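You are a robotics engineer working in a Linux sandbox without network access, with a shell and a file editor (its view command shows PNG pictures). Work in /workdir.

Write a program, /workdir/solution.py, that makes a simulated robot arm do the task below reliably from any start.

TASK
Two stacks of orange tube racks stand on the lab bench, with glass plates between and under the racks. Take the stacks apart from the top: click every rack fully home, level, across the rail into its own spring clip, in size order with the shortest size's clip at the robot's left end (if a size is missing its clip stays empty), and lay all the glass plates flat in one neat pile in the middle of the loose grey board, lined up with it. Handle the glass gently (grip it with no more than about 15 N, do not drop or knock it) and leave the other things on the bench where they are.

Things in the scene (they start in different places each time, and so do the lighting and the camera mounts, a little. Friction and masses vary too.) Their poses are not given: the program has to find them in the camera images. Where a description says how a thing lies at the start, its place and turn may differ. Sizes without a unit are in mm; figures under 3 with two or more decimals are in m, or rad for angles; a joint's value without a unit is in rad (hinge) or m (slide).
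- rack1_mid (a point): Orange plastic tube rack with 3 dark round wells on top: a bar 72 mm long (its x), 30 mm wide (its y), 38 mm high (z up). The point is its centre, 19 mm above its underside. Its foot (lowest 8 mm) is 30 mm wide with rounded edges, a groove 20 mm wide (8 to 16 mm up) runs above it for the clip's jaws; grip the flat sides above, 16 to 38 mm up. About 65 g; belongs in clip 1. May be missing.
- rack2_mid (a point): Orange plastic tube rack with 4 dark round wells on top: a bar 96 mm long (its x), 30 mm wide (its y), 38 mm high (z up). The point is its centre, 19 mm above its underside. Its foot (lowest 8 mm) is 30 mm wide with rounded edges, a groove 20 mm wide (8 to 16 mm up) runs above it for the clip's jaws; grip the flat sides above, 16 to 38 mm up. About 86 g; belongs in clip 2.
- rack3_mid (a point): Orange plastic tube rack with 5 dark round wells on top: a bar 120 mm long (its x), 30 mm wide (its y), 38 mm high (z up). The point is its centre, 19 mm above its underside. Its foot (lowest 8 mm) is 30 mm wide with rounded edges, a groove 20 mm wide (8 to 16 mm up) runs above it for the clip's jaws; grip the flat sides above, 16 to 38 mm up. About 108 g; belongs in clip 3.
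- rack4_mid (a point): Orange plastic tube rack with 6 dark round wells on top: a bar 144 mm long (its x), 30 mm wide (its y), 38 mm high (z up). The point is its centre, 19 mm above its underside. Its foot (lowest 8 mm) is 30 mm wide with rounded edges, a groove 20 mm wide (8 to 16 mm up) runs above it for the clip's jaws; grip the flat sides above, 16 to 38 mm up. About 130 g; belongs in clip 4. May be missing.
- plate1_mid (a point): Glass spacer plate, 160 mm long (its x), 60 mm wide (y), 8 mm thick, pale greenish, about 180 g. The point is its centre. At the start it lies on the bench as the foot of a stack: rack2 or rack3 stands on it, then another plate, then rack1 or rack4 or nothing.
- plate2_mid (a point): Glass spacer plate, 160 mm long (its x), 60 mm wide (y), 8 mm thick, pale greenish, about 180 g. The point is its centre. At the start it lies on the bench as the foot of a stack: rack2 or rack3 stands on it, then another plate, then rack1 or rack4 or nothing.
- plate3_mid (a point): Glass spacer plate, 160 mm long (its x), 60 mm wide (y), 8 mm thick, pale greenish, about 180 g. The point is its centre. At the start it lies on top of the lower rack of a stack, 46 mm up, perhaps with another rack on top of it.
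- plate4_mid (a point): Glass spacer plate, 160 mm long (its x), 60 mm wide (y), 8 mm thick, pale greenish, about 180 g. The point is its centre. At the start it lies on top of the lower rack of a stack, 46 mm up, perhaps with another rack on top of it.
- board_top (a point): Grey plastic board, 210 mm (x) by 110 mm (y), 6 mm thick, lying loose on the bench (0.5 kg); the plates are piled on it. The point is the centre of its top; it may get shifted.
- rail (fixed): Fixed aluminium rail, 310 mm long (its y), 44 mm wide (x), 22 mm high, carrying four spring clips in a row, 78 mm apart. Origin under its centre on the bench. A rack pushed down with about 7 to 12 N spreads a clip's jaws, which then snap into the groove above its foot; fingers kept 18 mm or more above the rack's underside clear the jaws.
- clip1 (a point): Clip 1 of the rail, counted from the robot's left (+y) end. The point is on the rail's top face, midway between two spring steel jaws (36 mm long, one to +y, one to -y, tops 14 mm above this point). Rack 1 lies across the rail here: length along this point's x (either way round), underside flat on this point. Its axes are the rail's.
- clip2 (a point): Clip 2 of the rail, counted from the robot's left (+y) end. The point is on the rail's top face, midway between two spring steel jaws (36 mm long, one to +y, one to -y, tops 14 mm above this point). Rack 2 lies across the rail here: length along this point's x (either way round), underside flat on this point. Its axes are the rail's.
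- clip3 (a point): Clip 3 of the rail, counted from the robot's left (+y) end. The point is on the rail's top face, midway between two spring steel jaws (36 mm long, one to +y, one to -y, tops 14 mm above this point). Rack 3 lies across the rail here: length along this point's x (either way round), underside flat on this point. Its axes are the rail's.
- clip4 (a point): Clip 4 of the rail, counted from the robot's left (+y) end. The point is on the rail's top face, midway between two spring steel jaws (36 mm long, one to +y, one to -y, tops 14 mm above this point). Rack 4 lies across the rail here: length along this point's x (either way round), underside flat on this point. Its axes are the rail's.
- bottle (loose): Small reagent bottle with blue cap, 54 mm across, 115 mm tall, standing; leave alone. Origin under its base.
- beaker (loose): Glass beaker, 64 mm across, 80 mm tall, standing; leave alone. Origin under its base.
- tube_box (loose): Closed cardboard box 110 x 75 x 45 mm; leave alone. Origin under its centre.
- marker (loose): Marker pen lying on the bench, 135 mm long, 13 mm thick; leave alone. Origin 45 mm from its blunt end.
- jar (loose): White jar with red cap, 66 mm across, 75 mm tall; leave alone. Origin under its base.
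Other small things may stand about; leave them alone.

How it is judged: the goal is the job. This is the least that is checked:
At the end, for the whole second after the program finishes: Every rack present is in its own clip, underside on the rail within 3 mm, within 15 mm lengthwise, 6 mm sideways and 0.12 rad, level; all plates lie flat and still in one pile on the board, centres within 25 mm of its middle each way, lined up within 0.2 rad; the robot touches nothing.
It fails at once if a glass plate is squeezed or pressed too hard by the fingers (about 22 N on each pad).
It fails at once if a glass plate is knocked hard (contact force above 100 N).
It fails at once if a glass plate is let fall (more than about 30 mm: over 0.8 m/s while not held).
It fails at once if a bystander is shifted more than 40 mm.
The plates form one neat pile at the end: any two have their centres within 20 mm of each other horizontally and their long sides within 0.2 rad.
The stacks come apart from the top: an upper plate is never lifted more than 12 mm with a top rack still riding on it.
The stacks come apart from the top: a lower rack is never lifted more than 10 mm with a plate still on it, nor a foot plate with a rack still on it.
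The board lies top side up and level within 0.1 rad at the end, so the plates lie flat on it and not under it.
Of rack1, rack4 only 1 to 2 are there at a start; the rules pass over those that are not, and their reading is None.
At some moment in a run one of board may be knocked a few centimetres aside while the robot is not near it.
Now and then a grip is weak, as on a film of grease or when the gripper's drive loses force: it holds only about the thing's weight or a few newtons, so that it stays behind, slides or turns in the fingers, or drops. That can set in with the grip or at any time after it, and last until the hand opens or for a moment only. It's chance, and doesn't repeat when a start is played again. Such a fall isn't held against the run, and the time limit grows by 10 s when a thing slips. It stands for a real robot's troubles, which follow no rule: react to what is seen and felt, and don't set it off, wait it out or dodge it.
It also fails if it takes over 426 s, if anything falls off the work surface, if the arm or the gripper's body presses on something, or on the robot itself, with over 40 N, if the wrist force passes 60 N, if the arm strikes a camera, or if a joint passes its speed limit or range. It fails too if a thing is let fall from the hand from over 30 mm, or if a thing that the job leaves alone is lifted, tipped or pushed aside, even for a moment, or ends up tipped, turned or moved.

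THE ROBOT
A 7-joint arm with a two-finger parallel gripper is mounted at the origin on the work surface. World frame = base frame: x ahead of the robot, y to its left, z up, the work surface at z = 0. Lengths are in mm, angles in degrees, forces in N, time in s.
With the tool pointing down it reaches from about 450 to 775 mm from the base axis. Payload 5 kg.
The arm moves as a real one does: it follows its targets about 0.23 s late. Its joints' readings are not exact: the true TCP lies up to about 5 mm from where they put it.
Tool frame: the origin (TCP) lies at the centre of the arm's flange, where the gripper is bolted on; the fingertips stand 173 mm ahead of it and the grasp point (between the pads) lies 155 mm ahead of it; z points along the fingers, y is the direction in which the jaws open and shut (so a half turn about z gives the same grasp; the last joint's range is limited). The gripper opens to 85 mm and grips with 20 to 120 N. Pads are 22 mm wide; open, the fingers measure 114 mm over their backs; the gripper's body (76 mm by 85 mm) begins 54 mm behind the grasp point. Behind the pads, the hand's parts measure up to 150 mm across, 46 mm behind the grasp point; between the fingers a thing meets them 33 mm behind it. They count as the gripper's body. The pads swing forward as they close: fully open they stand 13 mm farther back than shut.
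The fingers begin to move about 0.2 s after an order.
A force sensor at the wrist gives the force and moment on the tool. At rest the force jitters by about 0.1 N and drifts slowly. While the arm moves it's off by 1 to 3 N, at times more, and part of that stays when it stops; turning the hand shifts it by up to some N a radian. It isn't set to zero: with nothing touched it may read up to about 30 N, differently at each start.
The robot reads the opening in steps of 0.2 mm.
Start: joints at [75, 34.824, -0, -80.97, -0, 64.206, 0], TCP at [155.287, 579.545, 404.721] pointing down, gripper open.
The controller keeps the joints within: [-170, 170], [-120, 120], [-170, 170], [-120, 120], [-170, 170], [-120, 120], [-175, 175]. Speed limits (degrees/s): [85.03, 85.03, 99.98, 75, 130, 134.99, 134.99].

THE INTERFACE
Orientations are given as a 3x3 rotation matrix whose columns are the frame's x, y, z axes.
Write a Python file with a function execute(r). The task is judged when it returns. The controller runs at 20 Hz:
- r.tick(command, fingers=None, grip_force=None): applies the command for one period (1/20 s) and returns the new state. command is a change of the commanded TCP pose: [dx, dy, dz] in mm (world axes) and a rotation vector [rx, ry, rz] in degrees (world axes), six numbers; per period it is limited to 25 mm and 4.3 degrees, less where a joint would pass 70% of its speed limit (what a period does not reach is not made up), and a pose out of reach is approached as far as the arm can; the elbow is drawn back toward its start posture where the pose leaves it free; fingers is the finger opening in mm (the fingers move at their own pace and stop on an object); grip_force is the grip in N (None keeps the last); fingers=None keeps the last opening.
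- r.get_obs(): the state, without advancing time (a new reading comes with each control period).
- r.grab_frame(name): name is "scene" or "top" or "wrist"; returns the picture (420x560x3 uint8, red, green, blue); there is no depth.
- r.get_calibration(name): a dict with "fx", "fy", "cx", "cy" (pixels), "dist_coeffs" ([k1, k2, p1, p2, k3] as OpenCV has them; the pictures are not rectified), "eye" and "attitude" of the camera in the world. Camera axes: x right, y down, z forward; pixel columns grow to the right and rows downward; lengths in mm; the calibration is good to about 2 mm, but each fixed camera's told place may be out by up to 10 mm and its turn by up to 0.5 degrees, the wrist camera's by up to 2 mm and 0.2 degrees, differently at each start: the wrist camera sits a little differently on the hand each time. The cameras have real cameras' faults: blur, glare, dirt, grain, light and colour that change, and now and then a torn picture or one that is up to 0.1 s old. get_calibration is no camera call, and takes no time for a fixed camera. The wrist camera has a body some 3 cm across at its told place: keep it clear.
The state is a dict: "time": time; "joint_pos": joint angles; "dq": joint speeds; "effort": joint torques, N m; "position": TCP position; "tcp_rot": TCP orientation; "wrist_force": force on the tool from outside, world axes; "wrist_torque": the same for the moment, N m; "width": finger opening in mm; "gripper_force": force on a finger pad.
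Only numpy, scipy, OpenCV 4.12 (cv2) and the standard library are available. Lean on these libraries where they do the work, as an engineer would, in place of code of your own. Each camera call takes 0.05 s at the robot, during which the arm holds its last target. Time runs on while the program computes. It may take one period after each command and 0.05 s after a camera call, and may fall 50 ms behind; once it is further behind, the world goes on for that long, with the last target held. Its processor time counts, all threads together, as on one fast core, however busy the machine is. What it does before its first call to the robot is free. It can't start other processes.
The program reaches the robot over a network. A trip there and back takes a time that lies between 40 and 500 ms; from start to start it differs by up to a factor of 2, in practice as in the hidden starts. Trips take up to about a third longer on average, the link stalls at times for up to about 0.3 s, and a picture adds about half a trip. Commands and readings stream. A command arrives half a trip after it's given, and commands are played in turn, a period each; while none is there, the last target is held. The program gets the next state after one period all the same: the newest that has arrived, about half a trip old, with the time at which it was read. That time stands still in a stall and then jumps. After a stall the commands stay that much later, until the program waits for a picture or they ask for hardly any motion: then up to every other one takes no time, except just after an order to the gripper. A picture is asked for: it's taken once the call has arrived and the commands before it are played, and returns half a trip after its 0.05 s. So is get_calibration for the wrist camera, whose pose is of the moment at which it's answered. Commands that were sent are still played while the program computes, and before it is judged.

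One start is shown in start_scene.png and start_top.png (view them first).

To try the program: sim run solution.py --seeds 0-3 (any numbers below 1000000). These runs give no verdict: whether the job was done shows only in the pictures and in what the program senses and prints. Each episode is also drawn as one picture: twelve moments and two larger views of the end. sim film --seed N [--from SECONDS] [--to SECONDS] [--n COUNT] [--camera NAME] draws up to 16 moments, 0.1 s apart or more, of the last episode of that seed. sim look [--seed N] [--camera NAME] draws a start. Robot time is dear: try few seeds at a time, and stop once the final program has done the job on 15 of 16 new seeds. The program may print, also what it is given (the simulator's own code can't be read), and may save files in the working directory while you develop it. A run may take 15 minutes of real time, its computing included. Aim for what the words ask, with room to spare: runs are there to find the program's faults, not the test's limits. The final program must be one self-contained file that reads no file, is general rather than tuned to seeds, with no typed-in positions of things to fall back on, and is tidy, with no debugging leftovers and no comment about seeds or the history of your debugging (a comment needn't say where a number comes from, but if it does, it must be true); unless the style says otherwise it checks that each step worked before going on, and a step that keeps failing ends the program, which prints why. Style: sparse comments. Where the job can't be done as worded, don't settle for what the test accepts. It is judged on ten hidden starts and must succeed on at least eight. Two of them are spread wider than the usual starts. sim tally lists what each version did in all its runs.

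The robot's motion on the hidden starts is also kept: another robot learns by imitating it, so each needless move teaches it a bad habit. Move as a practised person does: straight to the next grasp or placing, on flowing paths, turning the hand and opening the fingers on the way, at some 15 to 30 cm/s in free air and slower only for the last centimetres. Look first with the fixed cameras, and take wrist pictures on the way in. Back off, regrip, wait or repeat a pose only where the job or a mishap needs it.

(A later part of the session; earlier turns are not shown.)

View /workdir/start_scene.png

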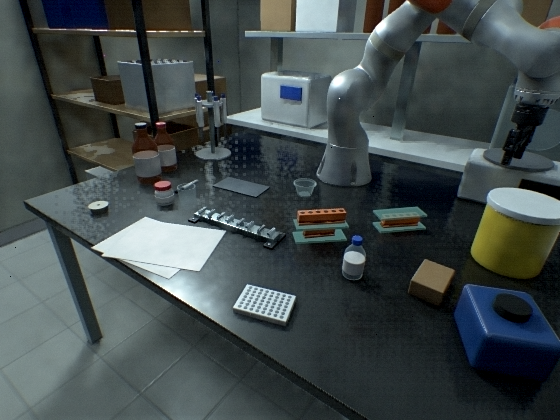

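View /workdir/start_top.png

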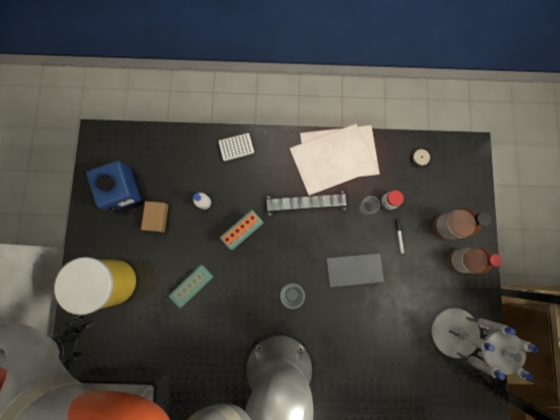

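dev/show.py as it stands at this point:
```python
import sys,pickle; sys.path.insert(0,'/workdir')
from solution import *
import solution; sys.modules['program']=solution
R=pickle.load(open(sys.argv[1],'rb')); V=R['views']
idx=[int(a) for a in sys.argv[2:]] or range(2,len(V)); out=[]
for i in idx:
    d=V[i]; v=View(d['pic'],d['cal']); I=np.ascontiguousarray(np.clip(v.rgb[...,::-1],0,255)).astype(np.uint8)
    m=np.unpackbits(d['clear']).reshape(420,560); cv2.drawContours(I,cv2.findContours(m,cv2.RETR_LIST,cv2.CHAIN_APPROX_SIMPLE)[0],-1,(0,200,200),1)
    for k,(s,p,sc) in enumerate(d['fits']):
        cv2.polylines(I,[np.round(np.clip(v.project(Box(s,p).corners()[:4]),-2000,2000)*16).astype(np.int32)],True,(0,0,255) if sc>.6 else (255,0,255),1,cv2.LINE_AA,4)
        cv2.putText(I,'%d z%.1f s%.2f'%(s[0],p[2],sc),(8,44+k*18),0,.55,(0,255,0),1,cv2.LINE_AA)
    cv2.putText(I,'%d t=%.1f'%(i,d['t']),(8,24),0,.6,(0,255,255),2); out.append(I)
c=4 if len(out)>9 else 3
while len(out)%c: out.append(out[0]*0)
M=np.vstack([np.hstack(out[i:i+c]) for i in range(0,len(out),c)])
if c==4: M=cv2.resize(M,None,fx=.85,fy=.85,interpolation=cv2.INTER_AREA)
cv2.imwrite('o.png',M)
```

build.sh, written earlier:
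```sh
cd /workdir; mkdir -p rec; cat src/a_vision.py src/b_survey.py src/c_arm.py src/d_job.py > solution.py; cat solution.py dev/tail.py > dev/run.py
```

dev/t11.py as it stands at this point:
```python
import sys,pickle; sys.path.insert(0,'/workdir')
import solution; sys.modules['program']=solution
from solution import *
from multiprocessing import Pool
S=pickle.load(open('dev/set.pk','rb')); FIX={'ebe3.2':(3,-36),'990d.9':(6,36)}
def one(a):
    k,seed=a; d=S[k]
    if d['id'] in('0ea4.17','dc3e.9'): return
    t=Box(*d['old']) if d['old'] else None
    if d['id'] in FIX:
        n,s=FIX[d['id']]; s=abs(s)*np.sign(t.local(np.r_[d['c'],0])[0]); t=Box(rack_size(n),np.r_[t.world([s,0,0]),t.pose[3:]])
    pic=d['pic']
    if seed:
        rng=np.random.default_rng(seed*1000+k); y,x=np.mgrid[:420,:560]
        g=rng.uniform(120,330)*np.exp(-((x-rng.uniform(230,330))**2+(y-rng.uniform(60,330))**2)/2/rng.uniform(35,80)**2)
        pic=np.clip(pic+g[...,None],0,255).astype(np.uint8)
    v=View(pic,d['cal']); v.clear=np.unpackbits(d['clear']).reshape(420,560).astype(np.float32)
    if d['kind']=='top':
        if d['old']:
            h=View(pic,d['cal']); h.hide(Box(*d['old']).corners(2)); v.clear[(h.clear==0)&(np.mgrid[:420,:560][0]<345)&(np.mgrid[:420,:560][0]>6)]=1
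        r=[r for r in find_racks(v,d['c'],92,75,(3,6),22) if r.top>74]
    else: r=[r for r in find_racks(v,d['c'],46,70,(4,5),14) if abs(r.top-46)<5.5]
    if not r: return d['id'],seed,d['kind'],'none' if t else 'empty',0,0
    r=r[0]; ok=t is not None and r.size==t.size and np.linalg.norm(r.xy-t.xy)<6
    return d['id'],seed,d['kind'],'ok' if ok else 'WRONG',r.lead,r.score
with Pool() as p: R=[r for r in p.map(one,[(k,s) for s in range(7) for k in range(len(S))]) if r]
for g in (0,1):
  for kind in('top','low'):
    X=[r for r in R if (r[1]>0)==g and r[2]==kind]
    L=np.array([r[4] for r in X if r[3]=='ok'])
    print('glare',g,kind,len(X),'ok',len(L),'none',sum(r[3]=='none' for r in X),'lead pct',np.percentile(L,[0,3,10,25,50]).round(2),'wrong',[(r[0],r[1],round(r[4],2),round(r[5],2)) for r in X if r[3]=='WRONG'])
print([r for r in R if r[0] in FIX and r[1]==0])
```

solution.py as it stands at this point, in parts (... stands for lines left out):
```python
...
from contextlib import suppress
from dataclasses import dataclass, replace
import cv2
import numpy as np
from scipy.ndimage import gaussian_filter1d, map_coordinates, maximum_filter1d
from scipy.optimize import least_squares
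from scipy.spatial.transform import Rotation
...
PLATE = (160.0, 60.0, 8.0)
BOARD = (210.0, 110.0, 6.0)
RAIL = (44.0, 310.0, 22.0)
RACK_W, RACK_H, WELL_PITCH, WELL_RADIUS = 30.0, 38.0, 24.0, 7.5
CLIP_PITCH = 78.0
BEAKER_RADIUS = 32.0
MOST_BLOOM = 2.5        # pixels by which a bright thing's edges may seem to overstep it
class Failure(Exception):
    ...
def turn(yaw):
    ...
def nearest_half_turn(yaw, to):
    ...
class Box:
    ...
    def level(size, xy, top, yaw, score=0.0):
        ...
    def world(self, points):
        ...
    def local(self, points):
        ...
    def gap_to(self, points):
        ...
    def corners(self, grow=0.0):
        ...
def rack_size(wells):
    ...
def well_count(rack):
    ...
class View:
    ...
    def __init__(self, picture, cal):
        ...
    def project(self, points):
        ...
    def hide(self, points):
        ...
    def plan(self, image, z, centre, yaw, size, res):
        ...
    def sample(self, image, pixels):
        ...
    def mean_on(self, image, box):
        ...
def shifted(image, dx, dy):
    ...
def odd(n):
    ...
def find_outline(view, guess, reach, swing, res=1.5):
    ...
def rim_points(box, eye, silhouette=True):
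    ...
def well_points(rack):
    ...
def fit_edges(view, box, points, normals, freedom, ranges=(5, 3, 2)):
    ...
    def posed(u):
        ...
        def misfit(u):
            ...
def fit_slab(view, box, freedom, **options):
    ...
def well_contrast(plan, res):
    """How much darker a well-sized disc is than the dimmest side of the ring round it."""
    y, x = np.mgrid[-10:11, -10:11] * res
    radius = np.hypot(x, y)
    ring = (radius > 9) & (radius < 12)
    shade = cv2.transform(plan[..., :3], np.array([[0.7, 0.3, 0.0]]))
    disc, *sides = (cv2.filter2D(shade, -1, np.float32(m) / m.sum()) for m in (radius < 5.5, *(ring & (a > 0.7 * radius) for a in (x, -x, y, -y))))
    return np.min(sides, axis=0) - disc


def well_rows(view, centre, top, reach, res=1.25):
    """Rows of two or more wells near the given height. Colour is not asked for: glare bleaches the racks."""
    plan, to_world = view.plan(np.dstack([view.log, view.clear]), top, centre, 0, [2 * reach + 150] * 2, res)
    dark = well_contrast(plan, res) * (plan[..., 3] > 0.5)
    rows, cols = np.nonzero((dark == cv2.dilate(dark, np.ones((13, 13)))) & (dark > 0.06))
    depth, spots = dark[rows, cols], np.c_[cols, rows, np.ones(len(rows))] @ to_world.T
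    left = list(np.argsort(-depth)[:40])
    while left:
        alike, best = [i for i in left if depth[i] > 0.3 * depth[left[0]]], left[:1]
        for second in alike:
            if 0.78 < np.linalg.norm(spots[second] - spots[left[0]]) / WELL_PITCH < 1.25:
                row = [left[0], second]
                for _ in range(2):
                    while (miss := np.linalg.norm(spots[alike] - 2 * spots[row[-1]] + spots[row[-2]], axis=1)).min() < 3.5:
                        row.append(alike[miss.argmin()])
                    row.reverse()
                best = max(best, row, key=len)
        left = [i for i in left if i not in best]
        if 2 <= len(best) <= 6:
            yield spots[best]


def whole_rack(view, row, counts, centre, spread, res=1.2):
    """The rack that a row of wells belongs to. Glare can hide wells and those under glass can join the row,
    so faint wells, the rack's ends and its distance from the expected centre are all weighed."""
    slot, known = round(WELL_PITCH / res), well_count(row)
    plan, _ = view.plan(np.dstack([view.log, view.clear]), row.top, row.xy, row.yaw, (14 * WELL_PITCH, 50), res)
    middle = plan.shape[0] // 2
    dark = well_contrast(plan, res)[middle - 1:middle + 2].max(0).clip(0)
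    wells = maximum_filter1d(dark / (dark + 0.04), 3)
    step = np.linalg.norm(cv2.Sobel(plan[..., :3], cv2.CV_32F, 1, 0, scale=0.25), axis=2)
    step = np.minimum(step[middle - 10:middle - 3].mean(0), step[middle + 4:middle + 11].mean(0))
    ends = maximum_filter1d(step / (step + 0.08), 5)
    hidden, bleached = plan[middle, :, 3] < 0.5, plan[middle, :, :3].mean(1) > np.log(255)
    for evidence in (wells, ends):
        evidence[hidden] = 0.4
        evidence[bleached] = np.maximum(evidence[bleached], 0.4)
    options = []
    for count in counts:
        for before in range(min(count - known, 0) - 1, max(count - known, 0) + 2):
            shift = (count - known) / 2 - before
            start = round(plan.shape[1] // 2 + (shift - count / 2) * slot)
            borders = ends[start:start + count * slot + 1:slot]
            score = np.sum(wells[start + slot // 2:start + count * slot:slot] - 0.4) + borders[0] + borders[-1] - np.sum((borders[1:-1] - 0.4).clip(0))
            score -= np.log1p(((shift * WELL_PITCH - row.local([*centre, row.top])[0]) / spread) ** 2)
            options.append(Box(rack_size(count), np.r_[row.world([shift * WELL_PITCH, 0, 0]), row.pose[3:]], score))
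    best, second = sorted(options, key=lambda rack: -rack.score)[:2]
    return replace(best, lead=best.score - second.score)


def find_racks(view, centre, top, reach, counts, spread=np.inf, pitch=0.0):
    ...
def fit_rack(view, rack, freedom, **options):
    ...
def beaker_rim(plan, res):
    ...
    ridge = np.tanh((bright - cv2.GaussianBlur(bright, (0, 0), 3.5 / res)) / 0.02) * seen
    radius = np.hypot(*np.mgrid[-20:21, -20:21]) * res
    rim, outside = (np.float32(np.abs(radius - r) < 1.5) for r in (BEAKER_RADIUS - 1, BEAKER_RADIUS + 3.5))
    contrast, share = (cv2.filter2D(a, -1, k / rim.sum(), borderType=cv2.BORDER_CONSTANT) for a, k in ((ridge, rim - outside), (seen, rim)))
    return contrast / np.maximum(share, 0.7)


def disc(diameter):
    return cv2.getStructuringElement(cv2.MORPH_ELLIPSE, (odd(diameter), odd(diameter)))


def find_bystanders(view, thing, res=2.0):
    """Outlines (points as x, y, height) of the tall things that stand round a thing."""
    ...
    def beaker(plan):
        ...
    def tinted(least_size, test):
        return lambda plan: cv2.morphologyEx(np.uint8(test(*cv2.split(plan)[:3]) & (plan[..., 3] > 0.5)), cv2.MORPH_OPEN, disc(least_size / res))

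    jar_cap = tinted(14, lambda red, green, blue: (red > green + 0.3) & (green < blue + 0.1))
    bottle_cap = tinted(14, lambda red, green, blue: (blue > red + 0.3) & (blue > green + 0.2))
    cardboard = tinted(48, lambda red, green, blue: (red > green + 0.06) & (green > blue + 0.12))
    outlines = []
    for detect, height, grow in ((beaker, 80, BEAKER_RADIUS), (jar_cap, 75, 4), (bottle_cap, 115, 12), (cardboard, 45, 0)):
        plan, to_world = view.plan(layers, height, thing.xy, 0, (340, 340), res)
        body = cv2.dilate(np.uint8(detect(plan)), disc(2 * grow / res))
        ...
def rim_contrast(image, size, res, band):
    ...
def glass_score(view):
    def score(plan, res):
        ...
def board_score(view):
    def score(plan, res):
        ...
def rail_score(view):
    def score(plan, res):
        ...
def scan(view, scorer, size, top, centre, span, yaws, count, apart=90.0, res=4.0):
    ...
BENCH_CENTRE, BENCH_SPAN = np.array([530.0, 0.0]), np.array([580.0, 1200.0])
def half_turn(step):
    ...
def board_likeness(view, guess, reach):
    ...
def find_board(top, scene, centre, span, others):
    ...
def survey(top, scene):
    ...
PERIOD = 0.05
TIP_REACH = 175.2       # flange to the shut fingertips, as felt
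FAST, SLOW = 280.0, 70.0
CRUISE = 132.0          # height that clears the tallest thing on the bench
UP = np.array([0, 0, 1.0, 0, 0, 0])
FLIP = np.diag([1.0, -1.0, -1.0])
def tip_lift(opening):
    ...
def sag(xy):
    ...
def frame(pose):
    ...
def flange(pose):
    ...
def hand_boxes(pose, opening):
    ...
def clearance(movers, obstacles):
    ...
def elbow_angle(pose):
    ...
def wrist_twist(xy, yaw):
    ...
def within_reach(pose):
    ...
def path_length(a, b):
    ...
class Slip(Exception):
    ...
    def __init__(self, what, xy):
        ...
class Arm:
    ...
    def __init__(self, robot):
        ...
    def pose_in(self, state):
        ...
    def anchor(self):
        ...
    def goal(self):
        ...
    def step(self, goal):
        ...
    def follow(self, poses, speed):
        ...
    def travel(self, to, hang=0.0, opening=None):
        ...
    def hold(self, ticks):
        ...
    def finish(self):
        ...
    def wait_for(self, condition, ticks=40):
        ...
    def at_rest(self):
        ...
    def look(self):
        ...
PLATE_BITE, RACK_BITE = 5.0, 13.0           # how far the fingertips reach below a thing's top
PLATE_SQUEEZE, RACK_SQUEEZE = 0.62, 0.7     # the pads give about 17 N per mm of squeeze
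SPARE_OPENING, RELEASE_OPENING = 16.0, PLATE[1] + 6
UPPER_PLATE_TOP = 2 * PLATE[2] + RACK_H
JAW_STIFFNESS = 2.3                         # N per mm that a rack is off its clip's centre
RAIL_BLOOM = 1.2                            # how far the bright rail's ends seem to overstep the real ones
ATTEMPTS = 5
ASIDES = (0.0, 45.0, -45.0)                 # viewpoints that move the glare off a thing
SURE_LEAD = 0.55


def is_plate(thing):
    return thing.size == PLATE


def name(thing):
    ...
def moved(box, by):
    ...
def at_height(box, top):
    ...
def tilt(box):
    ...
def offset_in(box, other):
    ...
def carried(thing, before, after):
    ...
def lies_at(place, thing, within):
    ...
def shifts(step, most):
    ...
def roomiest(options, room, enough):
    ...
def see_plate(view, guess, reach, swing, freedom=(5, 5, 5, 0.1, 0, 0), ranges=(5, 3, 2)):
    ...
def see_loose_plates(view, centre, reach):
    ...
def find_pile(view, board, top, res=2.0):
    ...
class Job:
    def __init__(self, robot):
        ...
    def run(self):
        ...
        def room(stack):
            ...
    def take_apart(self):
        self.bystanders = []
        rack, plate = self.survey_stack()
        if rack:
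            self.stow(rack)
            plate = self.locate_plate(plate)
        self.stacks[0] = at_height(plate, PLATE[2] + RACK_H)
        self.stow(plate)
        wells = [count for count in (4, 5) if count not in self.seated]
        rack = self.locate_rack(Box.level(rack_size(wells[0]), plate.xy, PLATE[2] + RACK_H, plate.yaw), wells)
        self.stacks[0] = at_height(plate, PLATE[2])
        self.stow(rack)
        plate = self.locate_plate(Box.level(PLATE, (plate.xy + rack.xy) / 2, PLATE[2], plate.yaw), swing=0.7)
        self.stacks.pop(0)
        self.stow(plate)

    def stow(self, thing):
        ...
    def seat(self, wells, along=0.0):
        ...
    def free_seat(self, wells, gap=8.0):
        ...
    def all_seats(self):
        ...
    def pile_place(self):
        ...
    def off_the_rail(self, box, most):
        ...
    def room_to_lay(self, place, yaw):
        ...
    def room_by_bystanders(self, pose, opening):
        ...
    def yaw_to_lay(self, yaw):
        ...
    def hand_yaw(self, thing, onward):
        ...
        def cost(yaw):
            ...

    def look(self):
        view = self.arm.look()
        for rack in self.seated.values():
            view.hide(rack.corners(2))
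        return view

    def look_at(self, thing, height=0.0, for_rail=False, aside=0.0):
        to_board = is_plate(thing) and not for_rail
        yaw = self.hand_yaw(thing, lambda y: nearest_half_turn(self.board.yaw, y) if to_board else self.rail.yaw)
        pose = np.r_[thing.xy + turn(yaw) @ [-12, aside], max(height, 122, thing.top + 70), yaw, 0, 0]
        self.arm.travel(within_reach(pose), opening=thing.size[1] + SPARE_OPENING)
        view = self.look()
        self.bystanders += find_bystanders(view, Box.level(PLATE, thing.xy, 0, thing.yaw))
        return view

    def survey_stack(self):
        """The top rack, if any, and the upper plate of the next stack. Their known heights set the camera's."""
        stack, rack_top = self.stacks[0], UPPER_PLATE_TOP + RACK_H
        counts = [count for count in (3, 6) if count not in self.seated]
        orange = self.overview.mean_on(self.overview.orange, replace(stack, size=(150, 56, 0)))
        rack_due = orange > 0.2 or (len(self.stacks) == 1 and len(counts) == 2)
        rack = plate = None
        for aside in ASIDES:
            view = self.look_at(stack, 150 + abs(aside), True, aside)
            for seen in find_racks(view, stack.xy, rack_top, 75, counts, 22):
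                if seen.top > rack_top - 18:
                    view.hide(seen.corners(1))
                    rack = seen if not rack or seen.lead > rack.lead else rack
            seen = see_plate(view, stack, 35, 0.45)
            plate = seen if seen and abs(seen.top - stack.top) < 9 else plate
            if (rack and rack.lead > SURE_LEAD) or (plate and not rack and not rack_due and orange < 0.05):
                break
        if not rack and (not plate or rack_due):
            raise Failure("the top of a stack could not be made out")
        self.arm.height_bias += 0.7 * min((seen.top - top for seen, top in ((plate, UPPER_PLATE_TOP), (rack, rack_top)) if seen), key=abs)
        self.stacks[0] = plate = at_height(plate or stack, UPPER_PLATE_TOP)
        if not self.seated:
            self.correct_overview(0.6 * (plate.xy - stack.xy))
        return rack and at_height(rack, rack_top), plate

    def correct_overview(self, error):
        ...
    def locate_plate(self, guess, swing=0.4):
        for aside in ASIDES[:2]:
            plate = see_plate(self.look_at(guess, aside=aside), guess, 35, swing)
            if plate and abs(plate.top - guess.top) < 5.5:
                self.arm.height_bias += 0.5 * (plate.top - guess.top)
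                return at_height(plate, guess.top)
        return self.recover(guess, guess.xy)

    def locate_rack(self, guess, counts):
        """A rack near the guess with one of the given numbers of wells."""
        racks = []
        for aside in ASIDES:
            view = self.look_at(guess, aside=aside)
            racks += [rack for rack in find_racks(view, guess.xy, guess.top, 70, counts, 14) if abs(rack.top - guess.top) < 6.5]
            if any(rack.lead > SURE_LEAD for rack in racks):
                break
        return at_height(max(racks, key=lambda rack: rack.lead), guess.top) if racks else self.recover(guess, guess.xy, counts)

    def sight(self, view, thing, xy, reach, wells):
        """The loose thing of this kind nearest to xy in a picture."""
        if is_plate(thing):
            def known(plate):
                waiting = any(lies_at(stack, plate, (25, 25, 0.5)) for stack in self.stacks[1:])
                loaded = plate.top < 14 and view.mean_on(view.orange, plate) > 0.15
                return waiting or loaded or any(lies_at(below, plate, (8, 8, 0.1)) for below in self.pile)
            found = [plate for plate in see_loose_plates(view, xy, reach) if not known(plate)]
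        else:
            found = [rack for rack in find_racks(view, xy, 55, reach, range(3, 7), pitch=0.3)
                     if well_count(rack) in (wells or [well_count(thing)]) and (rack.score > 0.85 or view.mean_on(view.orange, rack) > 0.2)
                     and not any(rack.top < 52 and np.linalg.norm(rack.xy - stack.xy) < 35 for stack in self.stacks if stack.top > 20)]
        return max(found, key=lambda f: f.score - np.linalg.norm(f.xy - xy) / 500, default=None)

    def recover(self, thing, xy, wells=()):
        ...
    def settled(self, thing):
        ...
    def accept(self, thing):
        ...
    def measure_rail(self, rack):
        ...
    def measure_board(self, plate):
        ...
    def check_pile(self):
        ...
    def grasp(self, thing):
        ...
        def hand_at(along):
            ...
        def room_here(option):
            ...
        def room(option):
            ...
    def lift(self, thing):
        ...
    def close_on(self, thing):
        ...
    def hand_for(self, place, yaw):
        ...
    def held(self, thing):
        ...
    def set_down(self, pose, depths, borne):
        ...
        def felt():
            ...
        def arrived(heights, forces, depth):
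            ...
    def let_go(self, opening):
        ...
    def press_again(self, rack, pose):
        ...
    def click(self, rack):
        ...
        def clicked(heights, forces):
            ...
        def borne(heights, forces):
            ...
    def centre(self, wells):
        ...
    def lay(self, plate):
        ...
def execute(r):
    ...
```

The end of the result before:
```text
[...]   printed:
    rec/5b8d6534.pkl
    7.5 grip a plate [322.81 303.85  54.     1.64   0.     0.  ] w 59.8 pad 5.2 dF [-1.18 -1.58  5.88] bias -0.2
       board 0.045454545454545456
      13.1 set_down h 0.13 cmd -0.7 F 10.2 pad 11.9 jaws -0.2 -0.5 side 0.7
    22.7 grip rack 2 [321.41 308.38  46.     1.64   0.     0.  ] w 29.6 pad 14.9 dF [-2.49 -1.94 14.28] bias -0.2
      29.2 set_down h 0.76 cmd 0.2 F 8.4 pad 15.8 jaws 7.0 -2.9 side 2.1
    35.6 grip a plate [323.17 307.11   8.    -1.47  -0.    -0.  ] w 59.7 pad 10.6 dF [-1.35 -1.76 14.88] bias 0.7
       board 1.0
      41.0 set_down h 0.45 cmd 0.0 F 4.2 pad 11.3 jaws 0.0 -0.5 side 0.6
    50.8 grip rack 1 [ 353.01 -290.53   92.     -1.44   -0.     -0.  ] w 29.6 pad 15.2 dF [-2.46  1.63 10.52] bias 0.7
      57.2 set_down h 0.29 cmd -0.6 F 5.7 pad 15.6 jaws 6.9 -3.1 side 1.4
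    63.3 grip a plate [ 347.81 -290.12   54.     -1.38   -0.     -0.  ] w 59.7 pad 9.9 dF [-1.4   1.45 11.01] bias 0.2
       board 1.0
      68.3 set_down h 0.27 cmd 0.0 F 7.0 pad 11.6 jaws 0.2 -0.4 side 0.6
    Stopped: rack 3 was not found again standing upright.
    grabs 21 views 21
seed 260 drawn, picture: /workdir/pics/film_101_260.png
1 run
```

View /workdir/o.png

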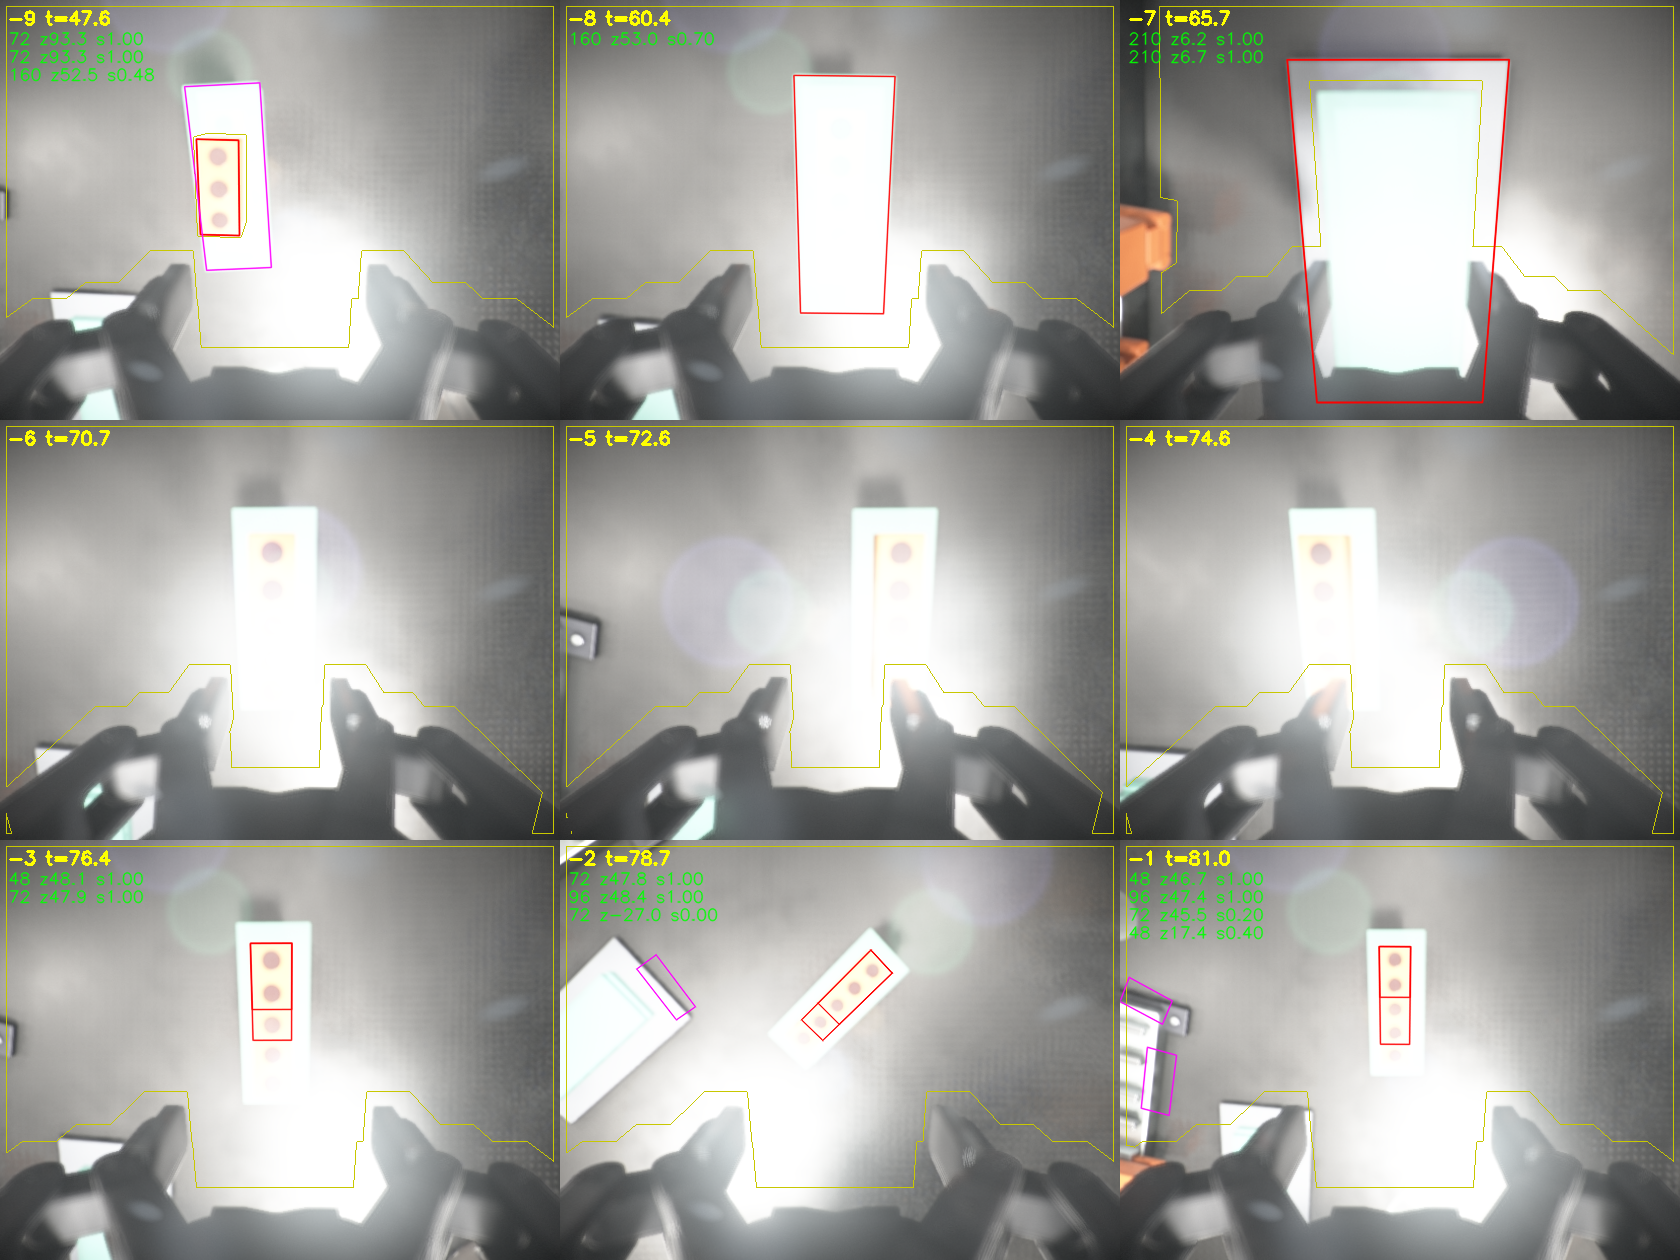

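```bash
cd /workdir && python - <<'E'
exec(open('dev/ed.py').read())
sub(D,"ASIDES = (0.0, 45.0, -45.0)                 # viewpoints that move the glare off a thing\n","")
sub(D,"def look_at(self, thing, height=0.0, for_rail=False, aside=0.0):","def look_at(self, thing, height=0.0, for_rail=False, aside=(0.0, 0.0)):")
sub(D,"thing.xy + turn(yaw) @ [-12, aside], max(","thing.xy + aside - 12 * turn(yaw)[:, 0], max(")
sub(D,"    def survey_stack(self):",'''    def views_of(self, thing, height=0.0, for_rail=False):
        """A view from close above and, if more are asked for, from higher up and to the side that draws the glare off the thing."""
        view = self.look_at(thing, height, for_rail)
        yield view
        plan, to_world = view.plan(view.bright, thing.top, thing.xy, 0, (240, 240), 8.0)
        to_glare = to_world @ [*cv2.minMaxLoc(cv2.GaussianBlur(plan, (0, 0), 4))[3], 1] - thing.xy
        for swing in (0.0, 1.6, -1.6):
            yield self.look_at(thing, 190 + thing.top / 2, for_rail, 55 * turn(np.arctan2(*to_glare[::-1]) + swing)[:, 0])

    def survey_stack(self):''')
sub(D,"""        for aside in ASIDES:
            view = self.look_at(stack, 150 + abs(aside), True, aside)
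""","""        for view in self.views_of(stack, 150, True):
""")
sub(D,"""        for aside in ASIDES[:2]:
            plate = see_plate(self.look_at(guess, aside=aside), guess, 35, swing)
""","""        for view in self.views_of(guess):
            plate = see_plate(view, guess, 35, swing)
""")
sub(D,"""        for aside in ASIDES:
            view = self.look_at(guess, aside=aside)
""","""        for view in self.views_of(guess):
""")
sub(D,"""        self.stacks.pop(0)
        self.stow(plate)
""","""        self.stacks[0] = at_height(plate, 0)
        self.stow(plate)
        self.stacks.pop(0)
""")
between(D,"            found = [rack for rack in find_racks(view, xy, 55","        return max(found, key=lambda f",'''            def stacked(rack):
                covering = self.stacks if rack.top < UPPER_PLATE_TOP else self.stacks[1:]
                return any(stack.top == UPPER_PLATE_TOP and np.all(np.abs(offset_in(stack, rack)[:2]) < (60, 25)) for stack in covering)
            found = [rack for rack in find_racks(view, xy, 55, reach, wells or [well_count(thing)], pitch=0.3)
                     if rack.lead > SURE_LEAD / 2 and (rack.score > 0.85 or view.mean_on(view.orange, rack) > 0.2) and not stacked(rack)]
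''')
E
sh dev/build.sh; grep -n "ASIDES" solution.py; sed -n '/def take_apart/,/def stow/p;/def sight/,/def settled/p' solution.py; cat dev/mishap.py;  sim run dev/run.py --seeds 260 | cut -c1-150 | grep -v sideways; f=rec/$(ls -t rec | head -1); python dev/show.py $f
```

View /workdir/o.png

```text
    def take_apart(self):
        self.bystanders = []
        rack, plate = self.survey_stack()
        if rack:
            self.stow(rack)
            plate = self.locate_plate(plate)
        self.stacks[0] = at_height(plate, PLATE[2] + RACK_H)
        self.stow(plate)
        wells = [count for count in (4, 5) if count not in self.seated]
        rack = self.locate_rack(Box.level(rack_size(wells[0]), plate.xy, PLATE[2] + RACK_H, plate.yaw), wells)
        self.stacks[0] = at_height(plate, PLATE[2])
        self.stow(rack)
        plate = self.locate_plate(Box.level(PLATE, (plate.xy + rack.xy) / 2, PLATE[2], plate.yaw), swing=0.7)
        self.stacks[0] = at_height(plate, 0)
        self.stow(plate)
        self.stacks.pop(0)

    def stow(self, thing):
    def sight(self, view, thing, xy, reach, wells):
        """The loose thing of this kind nearest to xy in a picture."""
        if is_plate(thing):
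            def known(plate):
                waiting = any(lies_at(stack, plate, (25, 25, 0.5)) for stack in self.stacks[1:])
                loaded = plate.top < 14 and view.mean_on(view.orange, plate) > 0.15
                return waiting or loaded or any(lies_at(below, plate, (8, 8, 0.1)) for below in self.pile)
            found = [plate for plate in see_loose_plates(view, xy, reach) if not known(plate)]
        else:
            def stacked(rack):
                covering = self.stacks if rack.top < UPPER_PLATE_TOP else self.stacks[1:]
                return any(stack.top == UPPER_PLATE_TOP and np.all(np.abs(offset_in(stack, rack)[:2]) < (60, 25)) for stack in covering)
            found = [rack for rack in find_racks(view, xy, 55, reach, wells or [well_count(thing)], pitch=0.3)
                     if rack.lead > SURE_LEAD / 2 and (rack.score > 0.85 or view.mean_on(view.orange, rack) > 0.2) and not stacked(rack)]
        return max(found, key=lambda f: f.score - np.linalg.norm(f.xy - xy) / 500, default=None)

    def recover(self, thing, xy, wells=()):
        """Find a thing that has dropped, stayed behind or shifted, wherever it lies near xy."""
        for centre, height, twist in ((xy, 160, 0), (xy, 240, 0.8), (thing.xy, 240, -0.8)):
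            yaw = self.arm.goal[3] + twist * (wrist_twist(centre, self.arm.goal[3] + twist) < 2.6)
            self.arm.travel(within_reach(np.r_[centre - 20 * turn(yaw)[:, 0], height, yaw, 0, 0]), opening=80)
            view = self.look()
            found = self.sight(view, thing, centre, 0.8 * height, wells)
            self.bystanders = find_bystanders(view, found) if found else []
            if found and (height > 160 or np.any(np.abs(offset_in(frame(self.arm.goal), found)) > (45, 30, 0.6))):
                found = self.sight(self.look_at(found), thing, found.xy, 40, wells)
            if found:
                return self.settled(found)
        raise Failure(f"{name(thing)} was not found again" + ("" if is_plate(thing) else " standing upright"))

    def settled(self, thing):

_count = [0]; _done = set()
def _put(self, thing, xy, yaw, under):
    a = self.arm; yaw = nearest_half_turn(yaw, np.arctan2(xy[1], xy[0]))
    pose = self.hand_for(Box.level(thing.size, xy, under + thing.size[2], yaw), yaw)
    a.travel(pose + 40 * UP, 25); a.follow([pose], 80); a.finish(); a.hold(8); a.holding = False; a.opening = thing.size[1] + 14; a.hold(14); a.follow([a.goal + 90 * UP], 200)
    print('>>> MISHAP', _count[0], name(thing), xy, yaw); raise Slip('was misplaced on purpose', xy + [25, -30])
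def _mis(f):
    def g(self, thing):
        k = _count[0]
        if k not in _done and k in PLAN:
            _done.add(k); PLAN[k](self, thing)
        return f(self, thing)
    return g
_st = Job.stow
def _s(self, thing):
    _st(self, thing); _count[0] += 1
Job.stow = _s; Job.lay = _mis(Job.lay); Job.click = _mis(Job.click)
def _behind(self, thing):
    a = self.arm; a.finish(); a.opening = thing.size[1] + 3; a.hold(6); print('>>> stays behind')
_sdn = Job.set_down; _weak = []
def _w(self, *a):
    if _weak: self.arm.follow([a[0] + 14 * UP], 40); self.arm.finish(); self.arm.hold(6); self.arm.opening = _weak.pop(); self.arm.holding = False; print('>>> weak')
    return _sdn(self, *a)
Job.set_down = _w
def _off(s, t):
    s.rail = moved(s.rail, [0, 2.5]); print('>>> rail off by 4')
def _on(s, t):
    s.rail = moved(s.rail, [0, -3.5]); print('>>> rail off by -4')
PLAN = {2: _off, 5: _on,
1: lambda s, t: _put(s, t, s.rail.world([-60, -78, 0])[:2], s.rail.yaw, 38),
        3: lambda s, t: _put(s, t, s.pile[-1].world([95, 5, 0])[:2], s.pile[-1].yaw + 0.1, s.pile[-1].top + 2),
        6: lambda s, t: _put(s, t, s.pile[-1].world([-100, 0, 0])[:2], s.pile[-1].yaw - 0.2, s.pile[-1].top + 2)}
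seed 260: ran (30.07 s, 0.77 s of it while the program computed)
  peaks (forces smoothed over 0.04 s; joint_speed as a share of its limit): {'wrist_N': 10.45, 'joint_speed': 0.48}
  printed:
    rec/5b8d6534.pkl
    7.5 grip a plate [322.8  303.86  54.     1.64   0.     0.  ] w 59.8 pad 5.2 dF [-0.67 -1.51  6.13] bias -0.2
       board 0.022727272727272728
      12.8 set_down h 0.17 cmd 0.0 F 6.7 pad 11.6 jaws -0.3 -0.6 side 0.8
    Stopped: rack 2 was not found again standing upright.
    grabs 11 views 11
seed 260 drawn, picture: /workdir/pics/film_102_260.png
1 run
```

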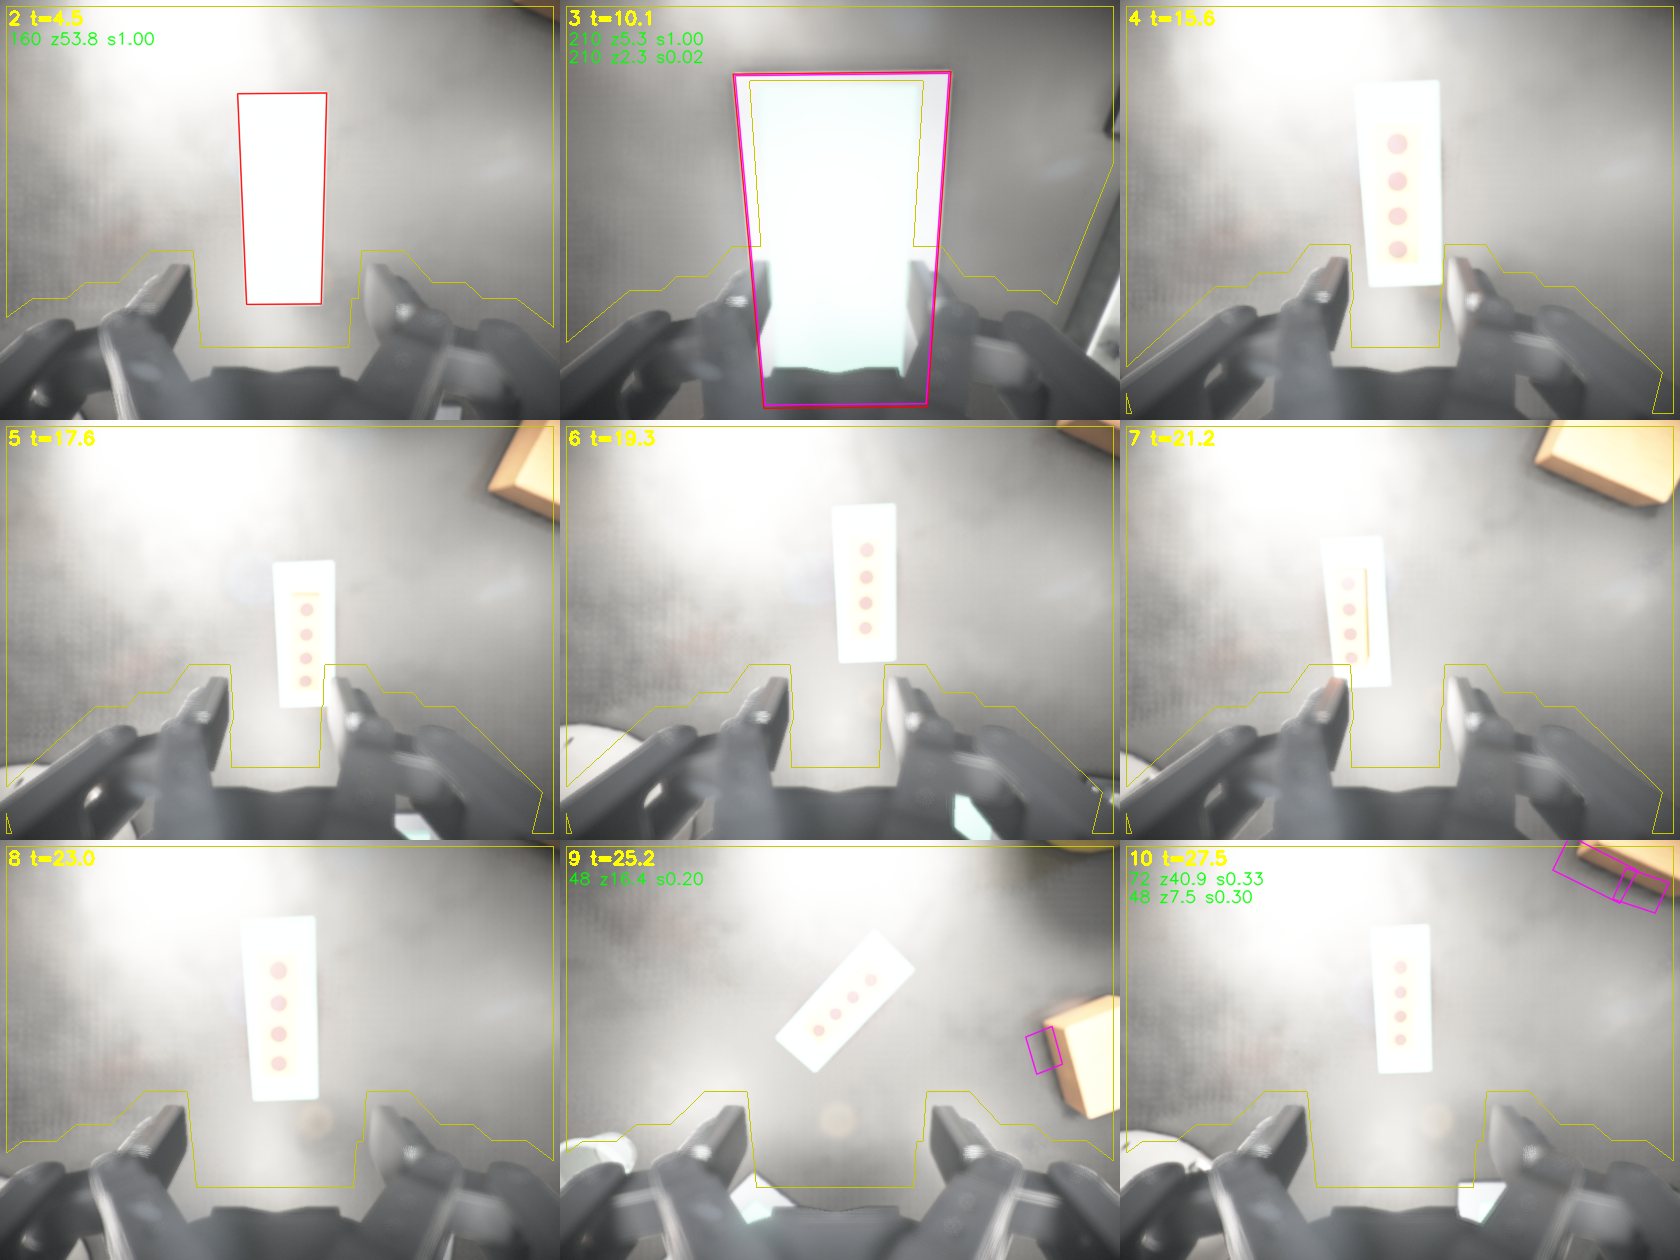

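```bash
cd /workdir && python - <<'E'
s=open('dev/t11.py').read()
s=s.replace("pic=np.clip(pic+g[...,None],0,255).astype(np.uint8)","pic=np.clip(pic+g[...,None] if seed<5 else pic*rng.uniform(1.3,2.0)+rng.uniform(20,70)+0.2*g[...,None],0,255).astype(np.uint8)").replace("range(7)","range(9)").replace("for g in (0,1):","for g in (0,1,2):").replace("(r[1]>0)==g","(r[1]>0)+(r[1]>4)==g").replace("'lead pct'","'sure',(L>.55).sum(),'lead pct'").replace("if r[3]=='WRONG'","if r[3]=='WRONG' and r[4]>.27")
open('dev/t11.py','w').write(s)
E
python dev/t11.py | sed 's/np.float64//g;s/np.float32//g' | cut -c1-500
python - <<'E'
exec(open('dev/ed.py').read())
between(A,"    shade = cv2.transform(plan","def well_rows(",'''    shade = np.ascontiguousarray(plan[..., :2])
    disc, *sides = (cv2.filter2D(shade, -1, np.float32(m) / m.sum()) for m in (radius < 5.5, *(ring & (a > 0.7 * radius) for a in (x, -x, y, -y))))
    around = np.min(sides, axis=0)
    red, green = cv2.split(around - disc)
    # Where the rack's top is overexposed, only a part of the contrast is left, most of it in the green.
    overexposed = np.clip((around[..., 0] - np.log(245)) / 0.07, 0, 1)
    return 0.7 * red + (0.3 + 1.2 * overexposed) * green


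''')
s=open(B).read().replace("def disc(diameter)","def round_kernel(diameter)").replace("disc(least_size","round_kernel(least_size").replace("disc(2 * grow","round_kernel(2 * grow"); open(B,'w').write(s)
E
sh dev/build.sh; python dev/t11.py | sed 's/np.float64//g;s/np.float32//g' | cut -c1-500
python - <<'E'
import sys,pickle; sys.path.insert(0,'/workdir')
import solution; sys.modules['program']=solution
from solution import *
R=pickle.load(open('rec/5b8d6534.pkl','rb'))
for d in R['views'][4:]:
    v=View(d['pic'],d['cal']); v.clear=np.unpackbits(d['clear']).reshape(420,560).astype(np.float32)
    print([(well_count(r),r.pose[:3].round(1),round(r.lead,2),round(r.score,2)) for r in find_racks(v,np.array([322.8,303.9]),46,70,(4,5),14)], v.log.max((0,1)))
E
```

```text
glare 0 top 56 ok 45 none 0 sure 44 lead pct [0.46 0.85 1.38 1.94 2.33] wrong []
glare 0 low 52 ok 52 none 0 sure 51 lead pct [0.41 0.83 0.97 1.19 1.36] wrong []
glare 1 top 224 ok 108 none 69 sure 90 lead pct [0.05 0.19 0.44 0.71 1.03] wrong [('dc3e.2', 1, (0.37), (0.5))]
glare 1 low 208 ok 107 none 93 sure 42 lead pct [0.   0.03 0.07 0.24 0.47] wrong []
glare 2 top 224 ok 29 none 151 sure 21 lead pct [0.16 0.21 0.29 0.53 0.77] wrong []
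glare 2 low 208 ok 12 none 196 sure 5 lead pct [0.23 0.23 0.24 0.31 0.49] wrong []
[('ebe3.2', 0, 'top', 'ok', (0.8262231526194828), (1.0)), ('990d.9', 0, 'top', 'ok', (1.1247652211410142), (0.8333333333333334))]
glare 0 top 56 ok 45 none 0 sure 44 lead pct [0.46 0.91 1.48 2.08 2.39] wrong []
glare 0 low 52 ok 52 none 0 sure 51 lead pct [0.41 0.83 0.99 1.19 1.38] wrong []
glare 1 top 224 ok 116 none 62 sure 99 lead pct [0.11 0.27 0.48 0.71 1.1 ] wrong []
glare 1 low 208 ok 120 none 79 sure 47 lead pct [0.   0.03 0.11 0.25 0.44] wrong []
glare 2 top 224 ok 45 none 134 sure 32 lead pct [0.2  0.2  0.28 0.41 0.79] wrong []
glare 2 low 208 ok 41 none 165 sure 12 lead pct [0.06 0.13 0.19 0.26 0.4 ] wrong []
[('ebe3.2', 0, 'top', 'ok', (0.9281294920986762), (1.0)), ('990d.9', 0, 'top', 'ok', (1.152076431536897), (0.8333333333333334))]
[(4, array([321.2, 308.5,  47.9]), np.float64(0.45), np.float64(0.98))] [5.588318  5.5960608 5.6115694]
[(4, array([321.8, 308.9,  49.3]), np.float64(0.46), np.float64(1.0))] [5.589052  5.596239  5.6101284]
[(4, array([322.1, 307.6,  47.7]), np.float64(0.02), np.float64(1.0))] [5.588974  5.5963125 5.6101785]
[(4, array([323.9, 307.7,  47.5]), np.float64(0.33), np.float64(1.0))] [5.589021 5.59624  5.610126]
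[(4, array([321.6, 307.5,  48.1]), np.float64(0.23), np.float64(1.0))] [5.5880136 5.5960674 5.611889 ]
[(5, array([323.7, 296.4,  48.5]), np.float64(0.05), np.float64(0.8))] [5.5886497 5.5960245 5.6110697]
[(4, array([322.3, 307.8,  48. ]), np.float64(0.03), np.float64(1.0))] [5.5886903 5.596231  5.6105504]
```

```bash
cd /workdir && python - <<'E'
exec(open('dev/ed.py').read())
sub(A,"""    ends = maximum_filter1d(step / (step + 0.08), 5)
    hidden, bleached = plan[middle, :, 3] < 0.5, plan[middle, :, :3].mean(1) > np.log(255)
""","""    hidden, bleached = plan[middle, :, 3] < 0.5, plan[middle, :, :3].mean(1) > np.log(255)
    ends = maximum_filter1d(step / (step + np.where(bleached, 0.015, 0.08)), 5)
""")
E
sh dev/build.sh; python dev/t11.py | sed 's/np.float64//g;s/np.float32//g' | cut -c1-500
python - <<'E'
import sys,pickle; sys.path.insert(0,'/workdir')
import solution; sys.modules['program']=solution
from solution import *
R=pickle.load(open('rec/5b8d6534.pkl','rb'))
for d in R['views'][4:]:
    v=View(d['pic'],d['cal']); v.clear=np.unpackbits(d['clear']).reshape(420,560).astype(np.float32)
    print([(well_count(r),r.pose[:3].round(1),round(r.lead,2),round(r.score,2)) for r in find_racks(v,np.array([322.8,303.9]),46,70,(4,5),14)])
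E
```

```text
glare 0 top 56 ok 45 none 0 sure 45 lead pct [0.9  0.91 1.54 2.08 2.5 ] wrong []
glare 0 low 52 ok 52 none 0 sure 51 lead pct [0.43 0.83 0.99 1.27 1.42] wrong []
glare 1 top 224 ok 117 none 62 sure 103 lead pct [0.03 0.28 0.51 0.81 1.1 ] wrong []
glare 1 low 208 ok 118 none 79 sure 43 lead pct [0.   0.03 0.11 0.26 0.44] wrong [('a47b.12', 2, (0.27), (1.0))]
glare 2 top 224 ok 44 none 135 sure 36 lead pct [0.2  0.29 0.4  0.66 1.06] wrong [('3312.2', 8, (0.46), (0.5))]
glare 2 low 208 ok 42 none 164 sure 19 lead pct [0.04 0.07 0.17 0.25 0.43] wrong []
[('ebe3.2', 0, 'top', 'ok', (0.9052781862689634), (1.0)), ('990d.9', 0, 'top', 'ok', (0.9161832959732282), (0.8333333333333334))]
[(4, array([321.2, 308.5,  47.9]), np.float64(0.89), np.float64(0.98))]
[(4, array([321.8, 308.9,  49.3]), np.float64(0.95), np.float64(1.0))]
[(4, array([322.1, 307.6,  47.7]), np.float64(0.06), np.float64(1.0))]
[(4, array([323.9, 307.7,  47.5]), np.float64(0.61), np.float64(1.0))]
[(4, array([321.6, 307.5,  48.1]), np.float64(0.68), np.float64(1.0))]
[(5, array([323.7, 296.4,  48.5]), np.float64(0.01), np.float64(0.8))]
[(5, array([323. , 295.9,  47.9]), np.float64(0.0), np.float64(0.8))]
```

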